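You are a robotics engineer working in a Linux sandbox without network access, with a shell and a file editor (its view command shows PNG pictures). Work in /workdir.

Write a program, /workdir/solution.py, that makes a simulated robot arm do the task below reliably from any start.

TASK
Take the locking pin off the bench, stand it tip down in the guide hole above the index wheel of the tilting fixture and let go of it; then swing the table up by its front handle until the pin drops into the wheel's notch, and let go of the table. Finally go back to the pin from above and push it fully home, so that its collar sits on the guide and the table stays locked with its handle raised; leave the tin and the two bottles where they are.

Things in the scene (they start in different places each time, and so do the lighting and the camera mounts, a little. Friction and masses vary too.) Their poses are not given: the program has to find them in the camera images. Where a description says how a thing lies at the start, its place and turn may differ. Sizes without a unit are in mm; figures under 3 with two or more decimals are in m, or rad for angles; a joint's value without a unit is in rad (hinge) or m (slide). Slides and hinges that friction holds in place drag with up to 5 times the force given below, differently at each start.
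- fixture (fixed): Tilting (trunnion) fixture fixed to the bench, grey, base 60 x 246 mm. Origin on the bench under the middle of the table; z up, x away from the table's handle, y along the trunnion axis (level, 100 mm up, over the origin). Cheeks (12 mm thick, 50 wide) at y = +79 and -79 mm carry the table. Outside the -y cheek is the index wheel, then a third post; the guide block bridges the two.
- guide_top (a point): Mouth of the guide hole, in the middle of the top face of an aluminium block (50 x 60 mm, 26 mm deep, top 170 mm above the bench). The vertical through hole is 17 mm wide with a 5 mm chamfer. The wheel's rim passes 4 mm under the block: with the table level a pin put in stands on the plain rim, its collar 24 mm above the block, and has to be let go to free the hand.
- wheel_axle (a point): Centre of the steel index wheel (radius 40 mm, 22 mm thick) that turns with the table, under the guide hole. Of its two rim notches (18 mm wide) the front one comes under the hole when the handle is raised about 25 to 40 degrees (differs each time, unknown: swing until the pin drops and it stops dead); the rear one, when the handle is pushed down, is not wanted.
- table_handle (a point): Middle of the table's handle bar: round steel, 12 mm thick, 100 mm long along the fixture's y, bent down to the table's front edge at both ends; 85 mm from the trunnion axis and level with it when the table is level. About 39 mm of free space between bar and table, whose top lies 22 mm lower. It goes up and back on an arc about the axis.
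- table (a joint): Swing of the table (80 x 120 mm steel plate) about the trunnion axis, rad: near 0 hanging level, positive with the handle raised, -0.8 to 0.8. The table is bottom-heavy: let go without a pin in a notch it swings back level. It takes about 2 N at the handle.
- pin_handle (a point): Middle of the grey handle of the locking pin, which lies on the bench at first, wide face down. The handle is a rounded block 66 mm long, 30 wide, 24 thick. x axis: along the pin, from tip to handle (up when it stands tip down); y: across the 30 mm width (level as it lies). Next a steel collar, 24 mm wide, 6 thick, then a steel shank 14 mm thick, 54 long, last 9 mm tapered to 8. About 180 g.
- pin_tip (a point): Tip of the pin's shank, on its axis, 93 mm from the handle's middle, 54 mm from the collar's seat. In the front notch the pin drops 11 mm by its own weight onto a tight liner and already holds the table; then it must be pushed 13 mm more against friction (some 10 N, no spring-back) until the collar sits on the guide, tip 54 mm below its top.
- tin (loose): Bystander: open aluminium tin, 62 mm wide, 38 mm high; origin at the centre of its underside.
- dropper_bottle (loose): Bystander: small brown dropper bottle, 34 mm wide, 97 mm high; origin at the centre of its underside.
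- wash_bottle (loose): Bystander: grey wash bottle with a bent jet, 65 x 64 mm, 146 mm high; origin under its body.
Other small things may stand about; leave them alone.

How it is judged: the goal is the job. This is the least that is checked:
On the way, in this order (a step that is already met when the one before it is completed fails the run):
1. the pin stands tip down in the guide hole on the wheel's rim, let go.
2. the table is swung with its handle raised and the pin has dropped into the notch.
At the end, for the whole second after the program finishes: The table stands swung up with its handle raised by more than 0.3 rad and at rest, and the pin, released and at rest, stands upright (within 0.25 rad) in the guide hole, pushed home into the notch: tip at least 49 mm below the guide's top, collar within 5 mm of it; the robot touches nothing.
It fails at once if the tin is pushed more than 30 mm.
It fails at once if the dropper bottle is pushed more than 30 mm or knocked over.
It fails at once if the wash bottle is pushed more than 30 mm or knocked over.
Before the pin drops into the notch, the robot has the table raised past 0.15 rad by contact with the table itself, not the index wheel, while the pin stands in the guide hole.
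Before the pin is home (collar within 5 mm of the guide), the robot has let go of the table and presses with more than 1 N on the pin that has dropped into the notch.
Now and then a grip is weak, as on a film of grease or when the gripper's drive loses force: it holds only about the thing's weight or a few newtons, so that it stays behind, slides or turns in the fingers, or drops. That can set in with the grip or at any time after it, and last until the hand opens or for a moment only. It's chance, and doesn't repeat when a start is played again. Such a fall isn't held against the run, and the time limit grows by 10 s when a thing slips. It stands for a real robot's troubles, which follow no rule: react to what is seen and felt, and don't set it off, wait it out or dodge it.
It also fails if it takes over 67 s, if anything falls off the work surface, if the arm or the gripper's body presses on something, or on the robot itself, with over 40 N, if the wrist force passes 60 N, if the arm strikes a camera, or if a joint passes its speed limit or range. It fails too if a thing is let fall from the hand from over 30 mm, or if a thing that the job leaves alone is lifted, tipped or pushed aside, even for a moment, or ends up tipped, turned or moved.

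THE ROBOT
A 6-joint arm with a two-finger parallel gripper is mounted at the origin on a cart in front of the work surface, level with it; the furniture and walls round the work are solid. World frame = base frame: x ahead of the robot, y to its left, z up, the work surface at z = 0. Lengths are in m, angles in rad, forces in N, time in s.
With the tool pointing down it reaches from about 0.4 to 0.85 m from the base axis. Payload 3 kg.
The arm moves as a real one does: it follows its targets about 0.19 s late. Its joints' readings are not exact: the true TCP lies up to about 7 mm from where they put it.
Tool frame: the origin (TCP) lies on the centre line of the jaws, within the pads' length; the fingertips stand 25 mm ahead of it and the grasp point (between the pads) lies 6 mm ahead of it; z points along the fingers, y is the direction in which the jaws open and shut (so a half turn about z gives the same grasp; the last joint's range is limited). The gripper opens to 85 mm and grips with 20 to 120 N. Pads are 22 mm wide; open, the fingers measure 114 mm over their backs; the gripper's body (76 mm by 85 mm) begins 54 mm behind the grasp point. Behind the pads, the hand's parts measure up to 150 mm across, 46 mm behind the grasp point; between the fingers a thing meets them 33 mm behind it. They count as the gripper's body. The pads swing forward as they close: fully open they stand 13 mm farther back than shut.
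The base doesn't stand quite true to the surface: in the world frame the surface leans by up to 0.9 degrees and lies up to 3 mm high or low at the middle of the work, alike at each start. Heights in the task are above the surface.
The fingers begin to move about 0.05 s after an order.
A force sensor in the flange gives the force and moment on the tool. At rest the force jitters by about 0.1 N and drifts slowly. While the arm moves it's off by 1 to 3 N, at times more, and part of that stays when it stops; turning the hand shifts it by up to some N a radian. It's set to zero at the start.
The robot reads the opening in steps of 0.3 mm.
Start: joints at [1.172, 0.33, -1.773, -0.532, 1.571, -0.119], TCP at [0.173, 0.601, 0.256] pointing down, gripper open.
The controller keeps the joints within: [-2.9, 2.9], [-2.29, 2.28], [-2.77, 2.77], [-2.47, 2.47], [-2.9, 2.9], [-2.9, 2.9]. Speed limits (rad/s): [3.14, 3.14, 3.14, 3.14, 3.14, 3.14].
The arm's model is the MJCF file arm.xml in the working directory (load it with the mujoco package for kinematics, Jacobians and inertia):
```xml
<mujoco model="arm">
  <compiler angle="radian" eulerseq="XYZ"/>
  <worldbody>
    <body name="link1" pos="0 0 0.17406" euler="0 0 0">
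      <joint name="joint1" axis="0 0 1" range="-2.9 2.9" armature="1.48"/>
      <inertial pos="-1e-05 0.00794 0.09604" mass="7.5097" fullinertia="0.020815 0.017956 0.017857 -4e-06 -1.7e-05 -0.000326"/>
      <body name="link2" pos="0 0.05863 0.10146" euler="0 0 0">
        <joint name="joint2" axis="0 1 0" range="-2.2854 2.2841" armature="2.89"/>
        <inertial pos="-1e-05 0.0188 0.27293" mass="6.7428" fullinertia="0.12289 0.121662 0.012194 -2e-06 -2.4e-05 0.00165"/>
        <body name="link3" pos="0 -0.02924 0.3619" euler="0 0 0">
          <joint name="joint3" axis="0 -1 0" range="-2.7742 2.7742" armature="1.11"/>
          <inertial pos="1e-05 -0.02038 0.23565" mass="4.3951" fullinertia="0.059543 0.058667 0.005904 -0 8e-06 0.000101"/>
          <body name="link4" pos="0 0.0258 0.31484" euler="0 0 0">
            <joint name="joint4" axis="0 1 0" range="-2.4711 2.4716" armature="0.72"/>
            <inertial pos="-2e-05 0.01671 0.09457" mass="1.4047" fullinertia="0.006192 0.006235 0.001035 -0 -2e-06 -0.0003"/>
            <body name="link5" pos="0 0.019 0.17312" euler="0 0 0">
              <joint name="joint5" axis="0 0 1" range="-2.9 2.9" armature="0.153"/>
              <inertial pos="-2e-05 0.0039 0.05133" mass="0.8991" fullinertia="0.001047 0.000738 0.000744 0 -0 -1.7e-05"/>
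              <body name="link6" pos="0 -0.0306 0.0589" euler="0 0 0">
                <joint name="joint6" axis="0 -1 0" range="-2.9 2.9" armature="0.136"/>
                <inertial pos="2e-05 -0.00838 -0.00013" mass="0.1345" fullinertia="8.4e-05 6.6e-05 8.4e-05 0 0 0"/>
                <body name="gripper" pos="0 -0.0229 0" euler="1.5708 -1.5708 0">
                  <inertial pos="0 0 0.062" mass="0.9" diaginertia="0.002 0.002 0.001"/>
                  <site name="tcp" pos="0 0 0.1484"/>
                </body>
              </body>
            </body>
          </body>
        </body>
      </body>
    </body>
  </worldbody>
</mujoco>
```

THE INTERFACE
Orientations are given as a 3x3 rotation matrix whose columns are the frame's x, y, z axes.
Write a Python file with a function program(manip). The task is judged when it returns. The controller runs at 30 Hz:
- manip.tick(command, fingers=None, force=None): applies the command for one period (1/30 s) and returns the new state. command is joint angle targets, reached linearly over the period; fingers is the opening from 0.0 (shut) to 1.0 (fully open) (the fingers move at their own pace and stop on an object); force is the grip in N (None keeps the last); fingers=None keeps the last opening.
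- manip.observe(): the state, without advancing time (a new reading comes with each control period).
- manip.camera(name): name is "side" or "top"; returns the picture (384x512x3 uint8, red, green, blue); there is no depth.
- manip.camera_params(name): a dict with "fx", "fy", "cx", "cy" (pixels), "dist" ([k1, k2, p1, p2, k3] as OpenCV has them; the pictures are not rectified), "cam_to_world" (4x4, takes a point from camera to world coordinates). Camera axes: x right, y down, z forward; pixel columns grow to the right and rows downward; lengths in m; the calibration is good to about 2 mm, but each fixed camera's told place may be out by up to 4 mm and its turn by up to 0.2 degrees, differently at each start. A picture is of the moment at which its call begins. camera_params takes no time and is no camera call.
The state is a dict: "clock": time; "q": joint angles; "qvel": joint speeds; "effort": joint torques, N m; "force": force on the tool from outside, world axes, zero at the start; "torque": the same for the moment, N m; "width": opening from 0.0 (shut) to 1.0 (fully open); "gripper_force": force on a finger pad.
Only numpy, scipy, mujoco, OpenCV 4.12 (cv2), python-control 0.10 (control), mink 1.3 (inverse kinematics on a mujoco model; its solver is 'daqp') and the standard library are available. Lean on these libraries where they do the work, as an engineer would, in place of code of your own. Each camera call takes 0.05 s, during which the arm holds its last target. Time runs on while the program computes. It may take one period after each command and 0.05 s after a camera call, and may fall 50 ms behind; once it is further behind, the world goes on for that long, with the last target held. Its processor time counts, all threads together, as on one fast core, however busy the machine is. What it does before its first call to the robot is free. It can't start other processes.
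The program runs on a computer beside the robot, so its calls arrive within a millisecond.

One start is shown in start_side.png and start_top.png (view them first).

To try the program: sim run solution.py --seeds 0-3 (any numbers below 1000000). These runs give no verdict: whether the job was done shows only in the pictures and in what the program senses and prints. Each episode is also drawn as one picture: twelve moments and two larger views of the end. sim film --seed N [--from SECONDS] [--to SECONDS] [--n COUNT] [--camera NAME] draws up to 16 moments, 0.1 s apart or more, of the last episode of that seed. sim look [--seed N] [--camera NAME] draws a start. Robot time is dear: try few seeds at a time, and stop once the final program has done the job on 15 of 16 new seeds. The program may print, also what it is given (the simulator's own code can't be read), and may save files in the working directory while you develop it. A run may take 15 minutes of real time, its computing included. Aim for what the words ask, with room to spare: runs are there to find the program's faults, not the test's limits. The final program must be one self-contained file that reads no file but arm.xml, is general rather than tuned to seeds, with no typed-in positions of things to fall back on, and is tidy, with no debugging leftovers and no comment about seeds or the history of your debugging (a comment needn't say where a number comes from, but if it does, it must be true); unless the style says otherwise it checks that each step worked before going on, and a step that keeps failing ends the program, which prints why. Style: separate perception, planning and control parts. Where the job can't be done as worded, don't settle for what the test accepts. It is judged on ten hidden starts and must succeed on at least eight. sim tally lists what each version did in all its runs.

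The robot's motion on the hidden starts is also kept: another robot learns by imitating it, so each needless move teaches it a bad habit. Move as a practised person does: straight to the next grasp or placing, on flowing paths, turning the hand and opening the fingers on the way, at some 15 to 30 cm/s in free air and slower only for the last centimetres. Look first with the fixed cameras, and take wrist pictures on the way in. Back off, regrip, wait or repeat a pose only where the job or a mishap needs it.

View /workdir/start_side.png

View /workdir/start_top.png

```bash
cd /workdir; ls -la; sim --help; sim run --help; sim look --help; sim film --help; nproc; python -c "import matplotlib; print('mpl')"
```

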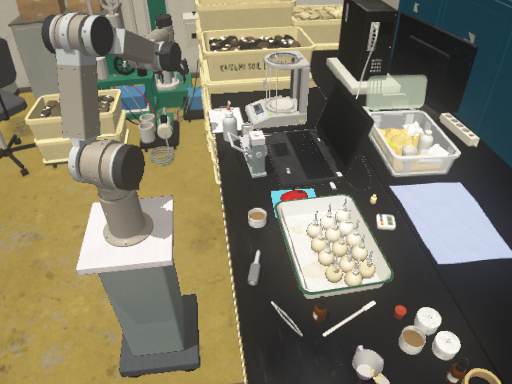

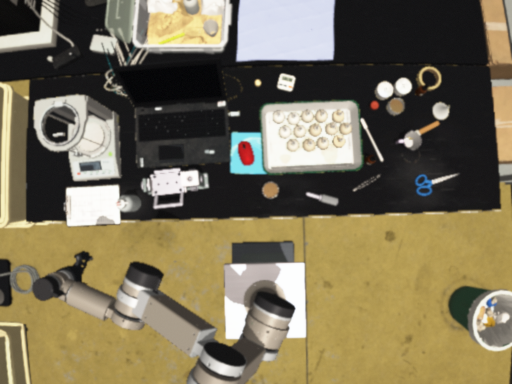

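```text
total 544
drwxr-xr-x  3 agent agent   4096 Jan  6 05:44 .
drwxr-xr-x 23 root  root    4096 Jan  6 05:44 ..
-rw-r--r--  1 agent agent   2090 Jan  1  1970 arm.xml
drwxr-xr-x  2 agent agent   4096 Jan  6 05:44 pics
-rw-r--r--  1 agent agent 276033 Jan  1  1970 start_side.png
-rw-r--r--  1 agent agent 261153 Jan  1  1970 start_top.png
usage: sim [-h] {run,look,film,tally} ...

positional arguments:
  {run,look,film,tally}

options:
  -h, --help            show this help message and exit
usage: sim run [-h] [--seeds SEEDS] [--film] program

positional arguments:
  program

options:
  -h, --help     show this help message and exit
  --seeds SEEDS
  --film
usage: sim look [-h] [--seed SEED] [--camera CAMERA]

options:
  -h, --help       show this help message and exit
  --seed SEED
  --camera CAMERA
usage: sim film [-h] [--seed SEED] [--from START] [--to STOP] [--n N]
                [--camera CAMERA]

options:
  -h, --help       show this help message and exit
  --seed SEED
  --from START
  --to STOP
  --n N
  --camera CAMERA
4
mpl
```

```bash
cd /workdir; mkdir -p data; cat > grab.py <<'E'
import numpy as np, pickle, os, glob
def program(manip):
    d={'state':manip.observe()}
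    for c in ('side','top'):
        d[c]=[manip.camera(c) for _ in range(3)]; d[c+'_p']=manip.camera_params(c)
    import hashlib
    h=hashlib.md5(np.array(d['top_p']['cam_to_world']).tobytes()).hexdigest()[:6]
    pickle.dump(d,open(f'data/g_{h}.pkl','wb'))
    print(h); 
    np.set_printoptions(precision=4,suppress=True)
    print(d['state'],d['side_p'],d['top_p'])
E
time sim run grab.py --seeds 0-1; ls data pics; sim look --seed 2; sim look --seed 2 --camera top; sim tally
```

```text
seed 0: ran (1.6 s)
  peaks (forces smoothed over 0.04 s; joint_speed as a share of its limit): {'wrist_N': 0.02, 'joint_speed': 0.0}
  printed:
    5e2157
    {'clock': 0.0, 'q': array([ 1.1721,  0.3304, -1.7733, -0.5317,  1.5708, -0.119 ]), 'qvel': array([ 0.0005, -0.0003, -0.0011,  0.0001, -0.0008,  0.0001]), 'effort': array([ -0.155 , -49.237 ,  28.1638,  -5.6808,  -0.0136,   0.0147]), 'force': array([0., 0., 0.]), 'torque': array([-0.0001, -0.0011,  0.0006]), 'gripper_force': 0.0, 'width': 0.9999999999999999} {'fx': 392.3519671776283, 'fy': 392.3519671776283, 'cx': 257.69515370307334, 'cy': 188.41943946780586, 'dist': array([-0.1031,  0.    ,  0.    ,  0.    ,  0.    ]), 'cam_to_world': array([[ 0.988 , -0.1126,  0.1054,  0.2893],
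           [-0.1526, -0.6163,  0.7726, -0.9897],
           [-0.022 , -0.7794, -0.6261,  0.9388],
           [ 0.    ,  0.    ,  0.    ,  1.    ]])} {'fx': 364.88147958237454, 'fy': 364.88147958237454, 'cx': 253.13050280105952, 'cy': 187.22754247878552, 'dist': array([-0.1174,  0.    ,  0.    ,  0.    ,  0.    ]), 'cam_to_world': array([[ 0.0041, -0.9988,  0.0491,  0.38  ],
           [-1.    , -0.0041,  0.0011,  0.045 ],
           [-0.0009, -0.0491, -0.9988,  1.4339],
           [ 0.    ,  0.    ,  0.    ,  1.    ]])}
seed 1: ran (1.6 s)
  peaks (forces smoothed over 0.04 s; joint_speed as a share of its limit): {'wrist_N': 0.02, 'joint_speed': 0.0}
  printed:
    5e78a4
    {'clock': 0.0, 'q': array([ 1.1721,  0.3304, -1.7733, -0.5317,  1.5708, -0.119 ]), 'qvel': array([-0.0002,  0.0002, -0.001 ,  0.0004,  0.0009,  0.0009]), 'effort': array([ -0.147 , -49.2853,  28.182 ,  -5.6754,   0.0271,   0.0343]), 'force': array([0., 0., 0.]), 'torque': array([0.0123, 0.0082, 0.0046]), 'gripper_force': 0.0, 'width': 0.9999999999999999} {'fx': 392.3519671776283, 'fy': 392.3519671776283, 'cx': 257.69515370307334, 'cy': 188.41943946780586, 'dist': array([-0.1031,  0.    ,  0.    ,  0.    ,  0.    ]), 'cam_to_world': array([[ 0.9913, -0.0947,  0.0914,  0.307 ],
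           [-0.1309, -0.6429,  0.7547, -0.9846],
           [-0.0127, -0.7601, -0.6497,  0.9617],
           [ 0.    ,  0.    ,  0.    ,  1.    ]])} {'fx': 364.88147958237454, 'fy': 364.88147958237454, 'cx': 253.13050280105952, 'cy': 187.22754247878552, 'dist': array([-0.1174,  0.    ,  0.    ,  0.    ,  0.    ]), 'cam_to_world': array([[-0.0194, -0.9995,  0.0244,  0.3822],
           [-0.9998,  0.0192, -0.0053,  0.0336],
           [ 0.0048, -0.0245, -0.9997,  1.4309],
           [ 0.    ,  0.    ,  0.    ,  1.    ]])}
2 run
data:
g_5e2157.pkl
g_5e78a4.pkl

pics:
picture: /workdir/pics/look_1.png
picture: /workdir/pics/look_2.png
version 1, grab.py: 2 runs, on seeds 0-1; peak wrist force 0 N, highest fall 0 mm, largest shift of a thing to be left alone 0 mm
The program as it stands hasn't run.

real	0m16.393s
user	0m0.054s
sys	0m0.023s
```

```bash
cd /workdir; sed -i '/print(d\[/d' grab.py; sim run grab.py --seeds 2-15 | grep -E "seed|^    [0-9a-f]{6}" | paste - - > map.txt; cat map.txt; cp data/g_5e2157.pkl data/s0.pkl; cp data/g_5e78a4.pkl data/s1.pkl; while read a s b c d h; do mv data/g_$h.pkl data/s${s%:}.pkl; done < map.txt; rm data/g_*; ls data
cat > mont.py <<'E'
import pickle,cv2,numpy as np
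T=[];S=[]
for s in range(16):
    d=pickle.load(open(f'data/s{s}.pkl','rb'))
    T.append(cv2.resize(d['top'][0][130:240,80:420],None,fx=2.6,fy=2.6,interpolation=cv2.INTER_CUBIC))
    S.append(cv2.resize(d['side'][0][80:384,190:370],None,fx=2,fy=2,interpolation=cv2.INTER_CUBIC))
for k in range(2):
    cv2.imwrite(f'pics/t{k}.png',np.vstack([np.hstack(T[i:i+2]) for i in range(8*k,8*k+8,2)])[...,::-1])
    cv2.imwrite(f'pics/s{k}.png',np.vstack([np.hstack(S[i:i+4]) for i in range(8*k,8*k+8,4)])[...,::-1])
print(np.std(d['top'][0].astype(float)-d['top'][1]),np.std(d['side'][0].astype(float)-d['side'][1]))
E
python mont.py
```

View /workdir/pics/t0.png

View /workdir/pics/t1.png

View /workdir/pics/s0.png

```text
seed 2: ran (1.6 s)	    2b3ecc
seed 3: ran (1.6 s)	    7ff74d
seed 4: ran (1.6 s)	    91698f
seed 5: ran (1.6 s)	    9945b4
seed 6: ran (1.6 s)	    31d939
seed 7: ran (1.6 s)	    52c1a7
seed 8: ran (1.6 s)	    5b8a19
seed 9: ran (1.6 s)	    9378f6
seed 10: ran (1.6 s)	    c111d0
seed 11: ran (1.6 s)	    79f506
seed 12: ran (1.6 s)	    182c5f
seed 13: ran (1.6 s)	    149761
seed 14: ran (1.6 s)	    dd0e04
seed 15: ran (1.6 s)	    358321
s0.pkl
s1.pkl
s10.pkl
s11.pkl
s12.pkl
s13.pkl
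s14.pkl
s15.pkl
s2.pkl
s3.pkl
s4.pkl
s5.pkl
s6.pkl
s7.pkl
s8.pkl
s9.pkl
0.9251489195423597 0.808386469810137
```

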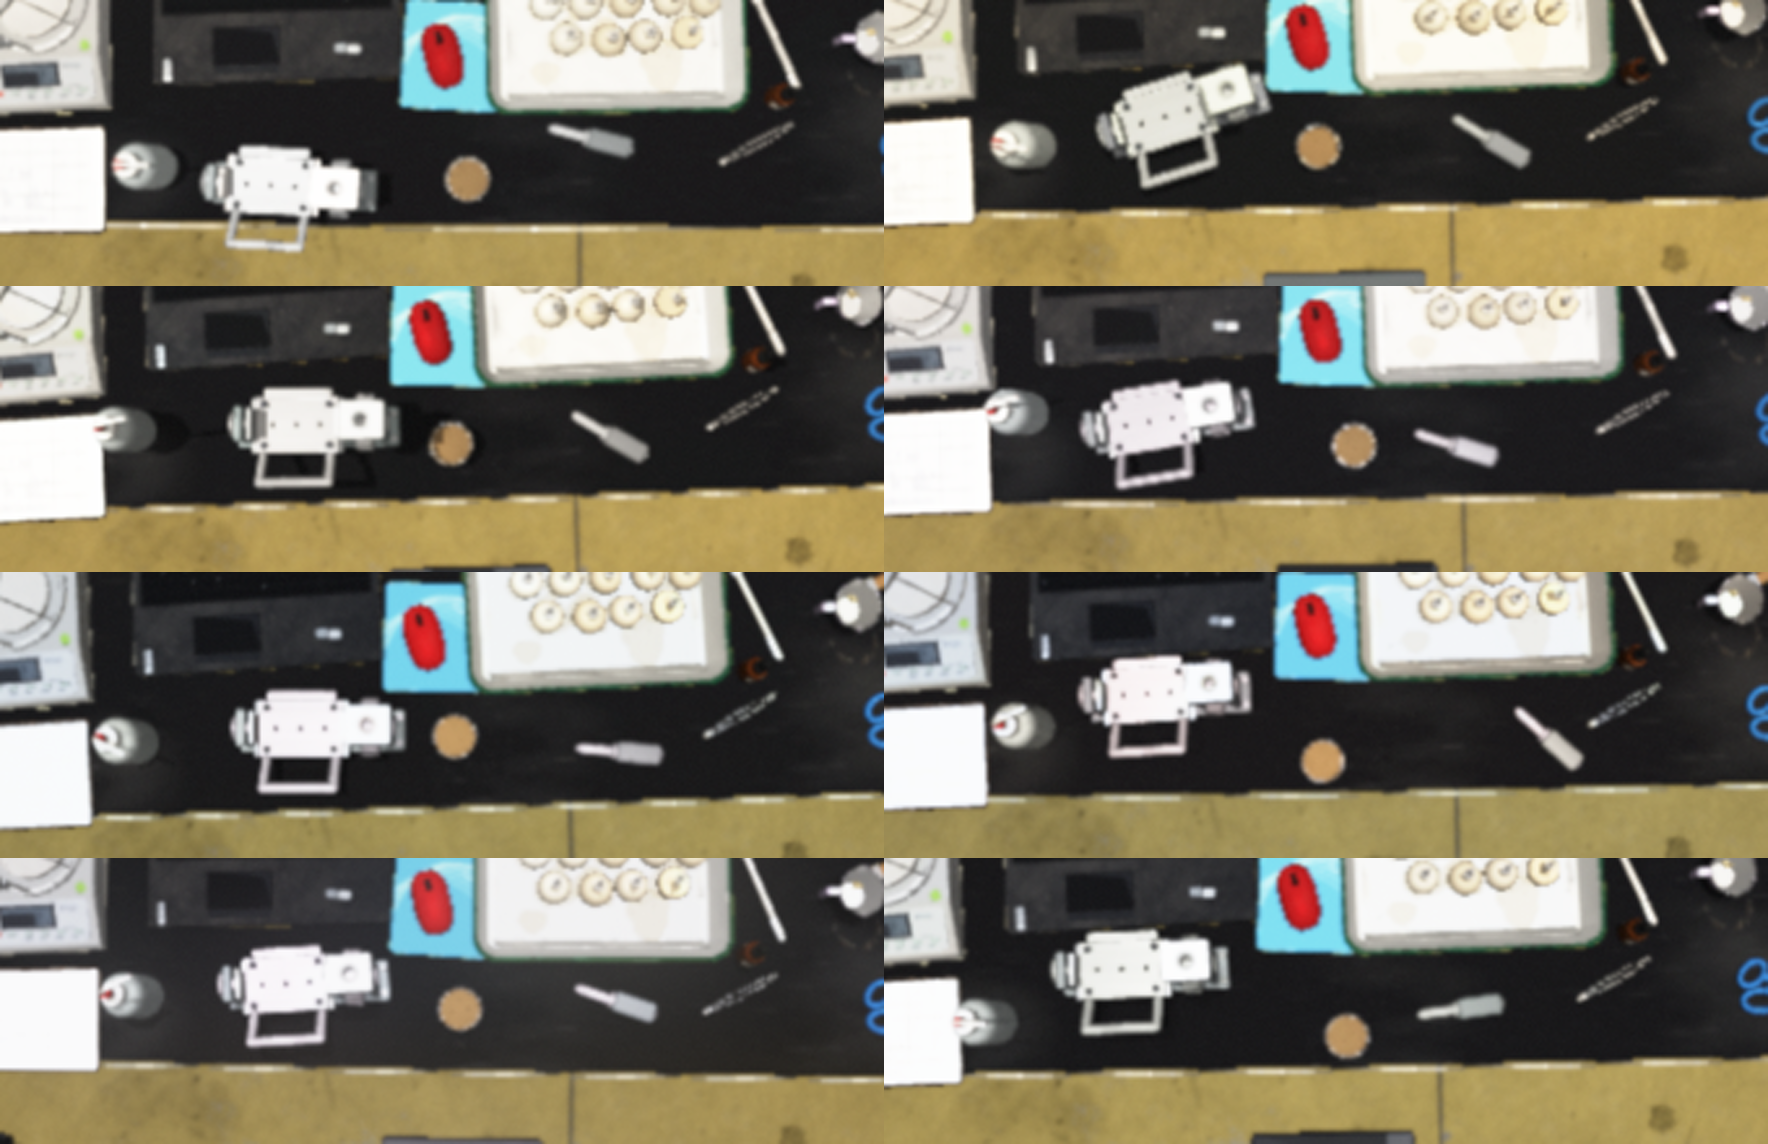

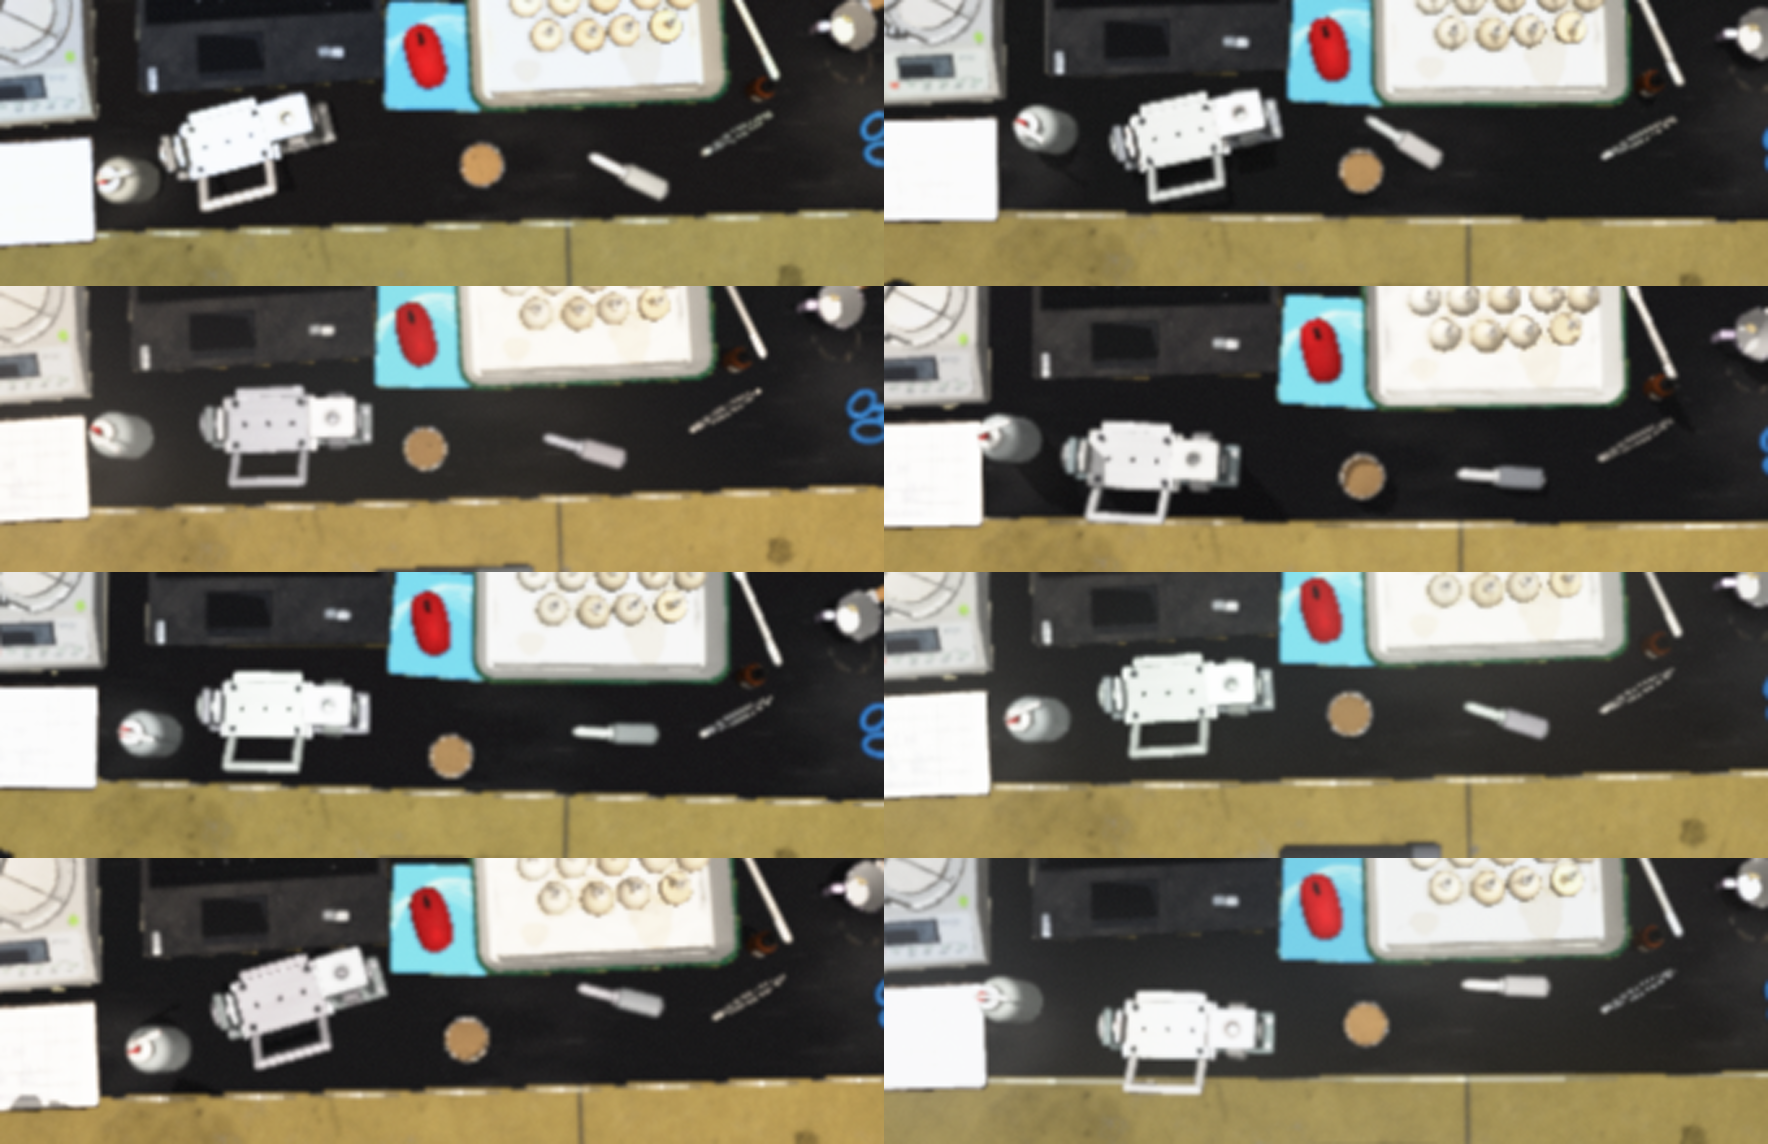

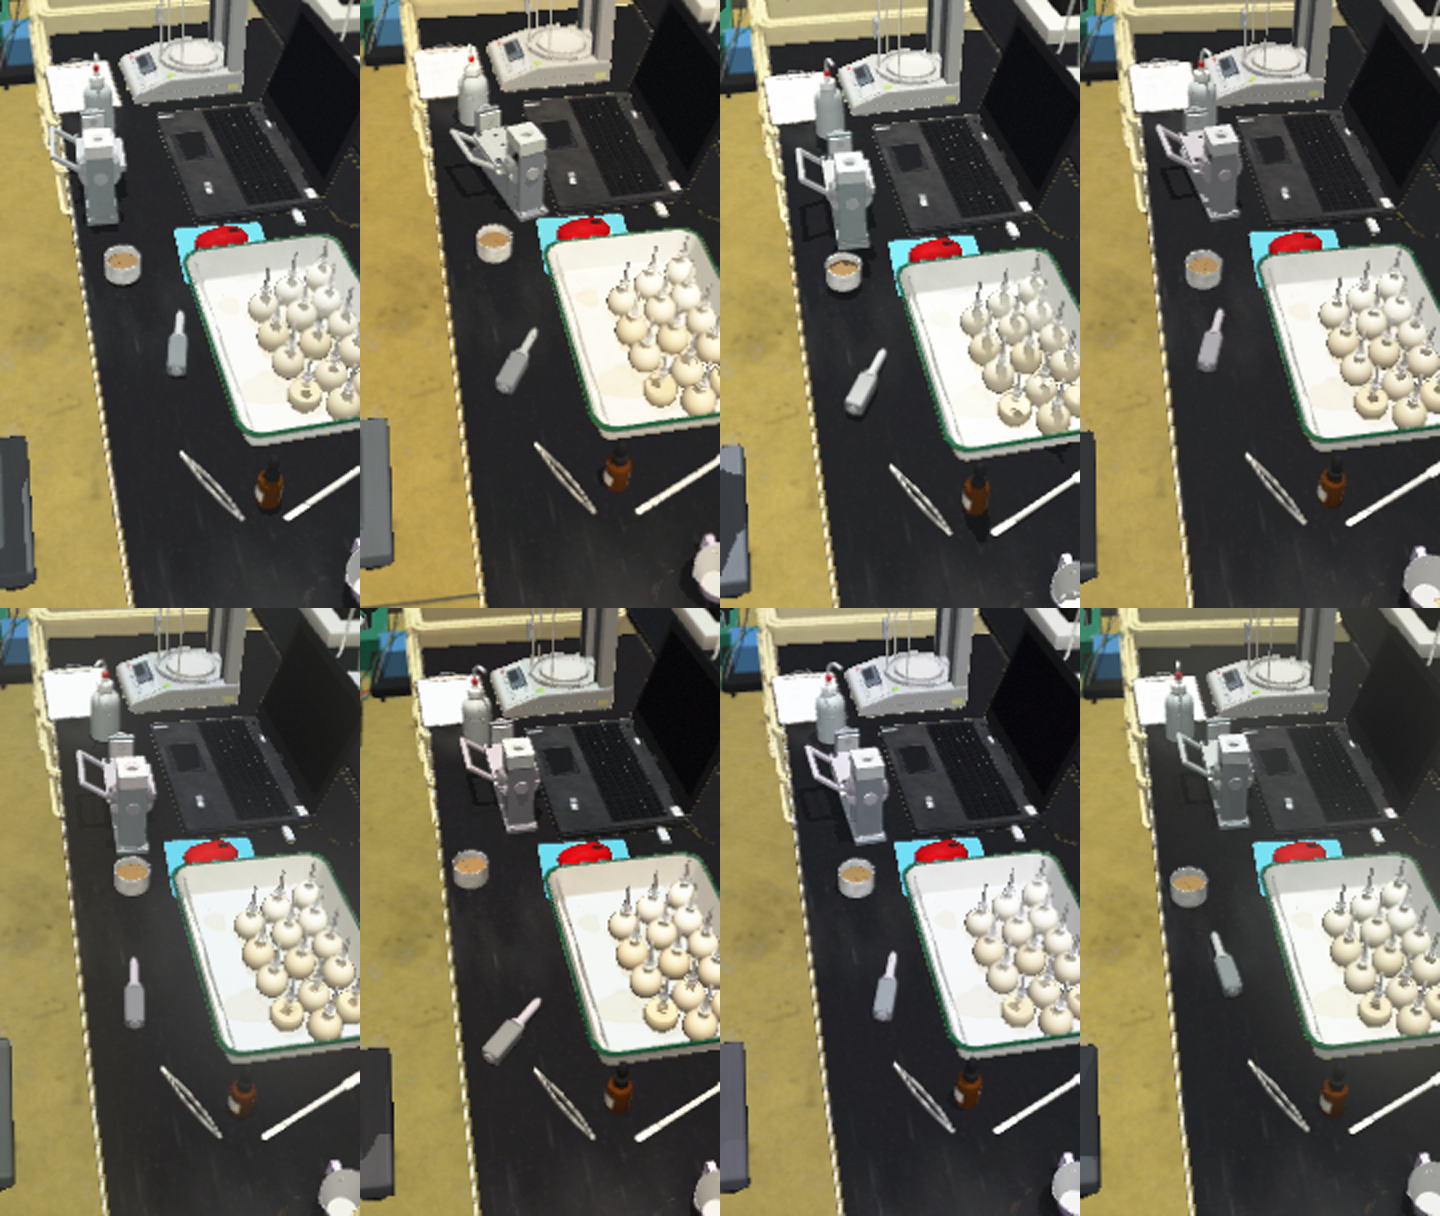

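```bash
cd /workdir; cat > u.py <<'E'
import pickle,cv2,numpy as np
np.set_printoptions(precision=4,suppress=True,linewidth=160)
def load(s): return pickle.load(open(f'data/s{s}.pkl','rb'))
def proj(p,X):
    T=np.array(p['cam_to_world']); c=(X-T[:3,3])@T[:3,:3]; x=c[...,0]/c[...,2]; y=c[...,1]/c[...,2]
    k=1+p['dist'][0]*(x*x+y*y); return np.stack([p['fx']*x*k+p['cx'],p['fy']*y*k+p['cy']],-1)
def rect(im,p,x0,x1,y0,y1,z,r):
    xs=np.arange(x1,x0,-r); ys=np.arange(y1,y0,-r); X,Y=np.meshgrid(xs,ys,indexing='ij')
    uv=proj(p,np.stack([X,Y,X*0+z],-1)).astype(np.float32); return cv2.remap(im,uv[...,0],uv[...,1],cv2.INTER_CUBIC)
E
cat > v.py <<'E'
from u import *
import matplotlib; matplotlib.use('Agg'); import matplotlib.pyplot as plt
f,a=plt.subplots(3,2,figsize=(18,16))
d=load(7)
a[0,0].imshow(rect(d['top'][0],d['top_p'],.25,.9,-.6,.8,0,.001),extent=[.8,-.6,.25,.9])
a[0,1].imshow(rect(d['top'][0],d['top_p'],.33,.53,.13,.45,0.078,.0005),extent=[.45,.13,.33,.53])
a[1,1].imshow(rect(d['top'][0],d['top_p'],.33,.53,.13,.45,0.17,.0005),extent=[.45,.13,.33,.53])
a[2,1].imshow(rect(d['top'][0],d['top_p'],.33,.53,.13,.45,0.1,.0005),extent=[.45,.13,.33,.53])
a[1,0].imshow(cv2.resize(load(1)['side'][0][120:200,220:310],None,fx=8,fy=8,interpolation=cv2.INTER_CUBIC))
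a[2,0].imshow(cv2.resize(load(2)['side'][0][130:210,210:300],None,fx=8,fy=8,interpolation=cv2.INTER_NEAREST))
plt.tight_layout();plt.savefig('pics/v.png')
E
python v.py
```

View /workdir/pics/v.png

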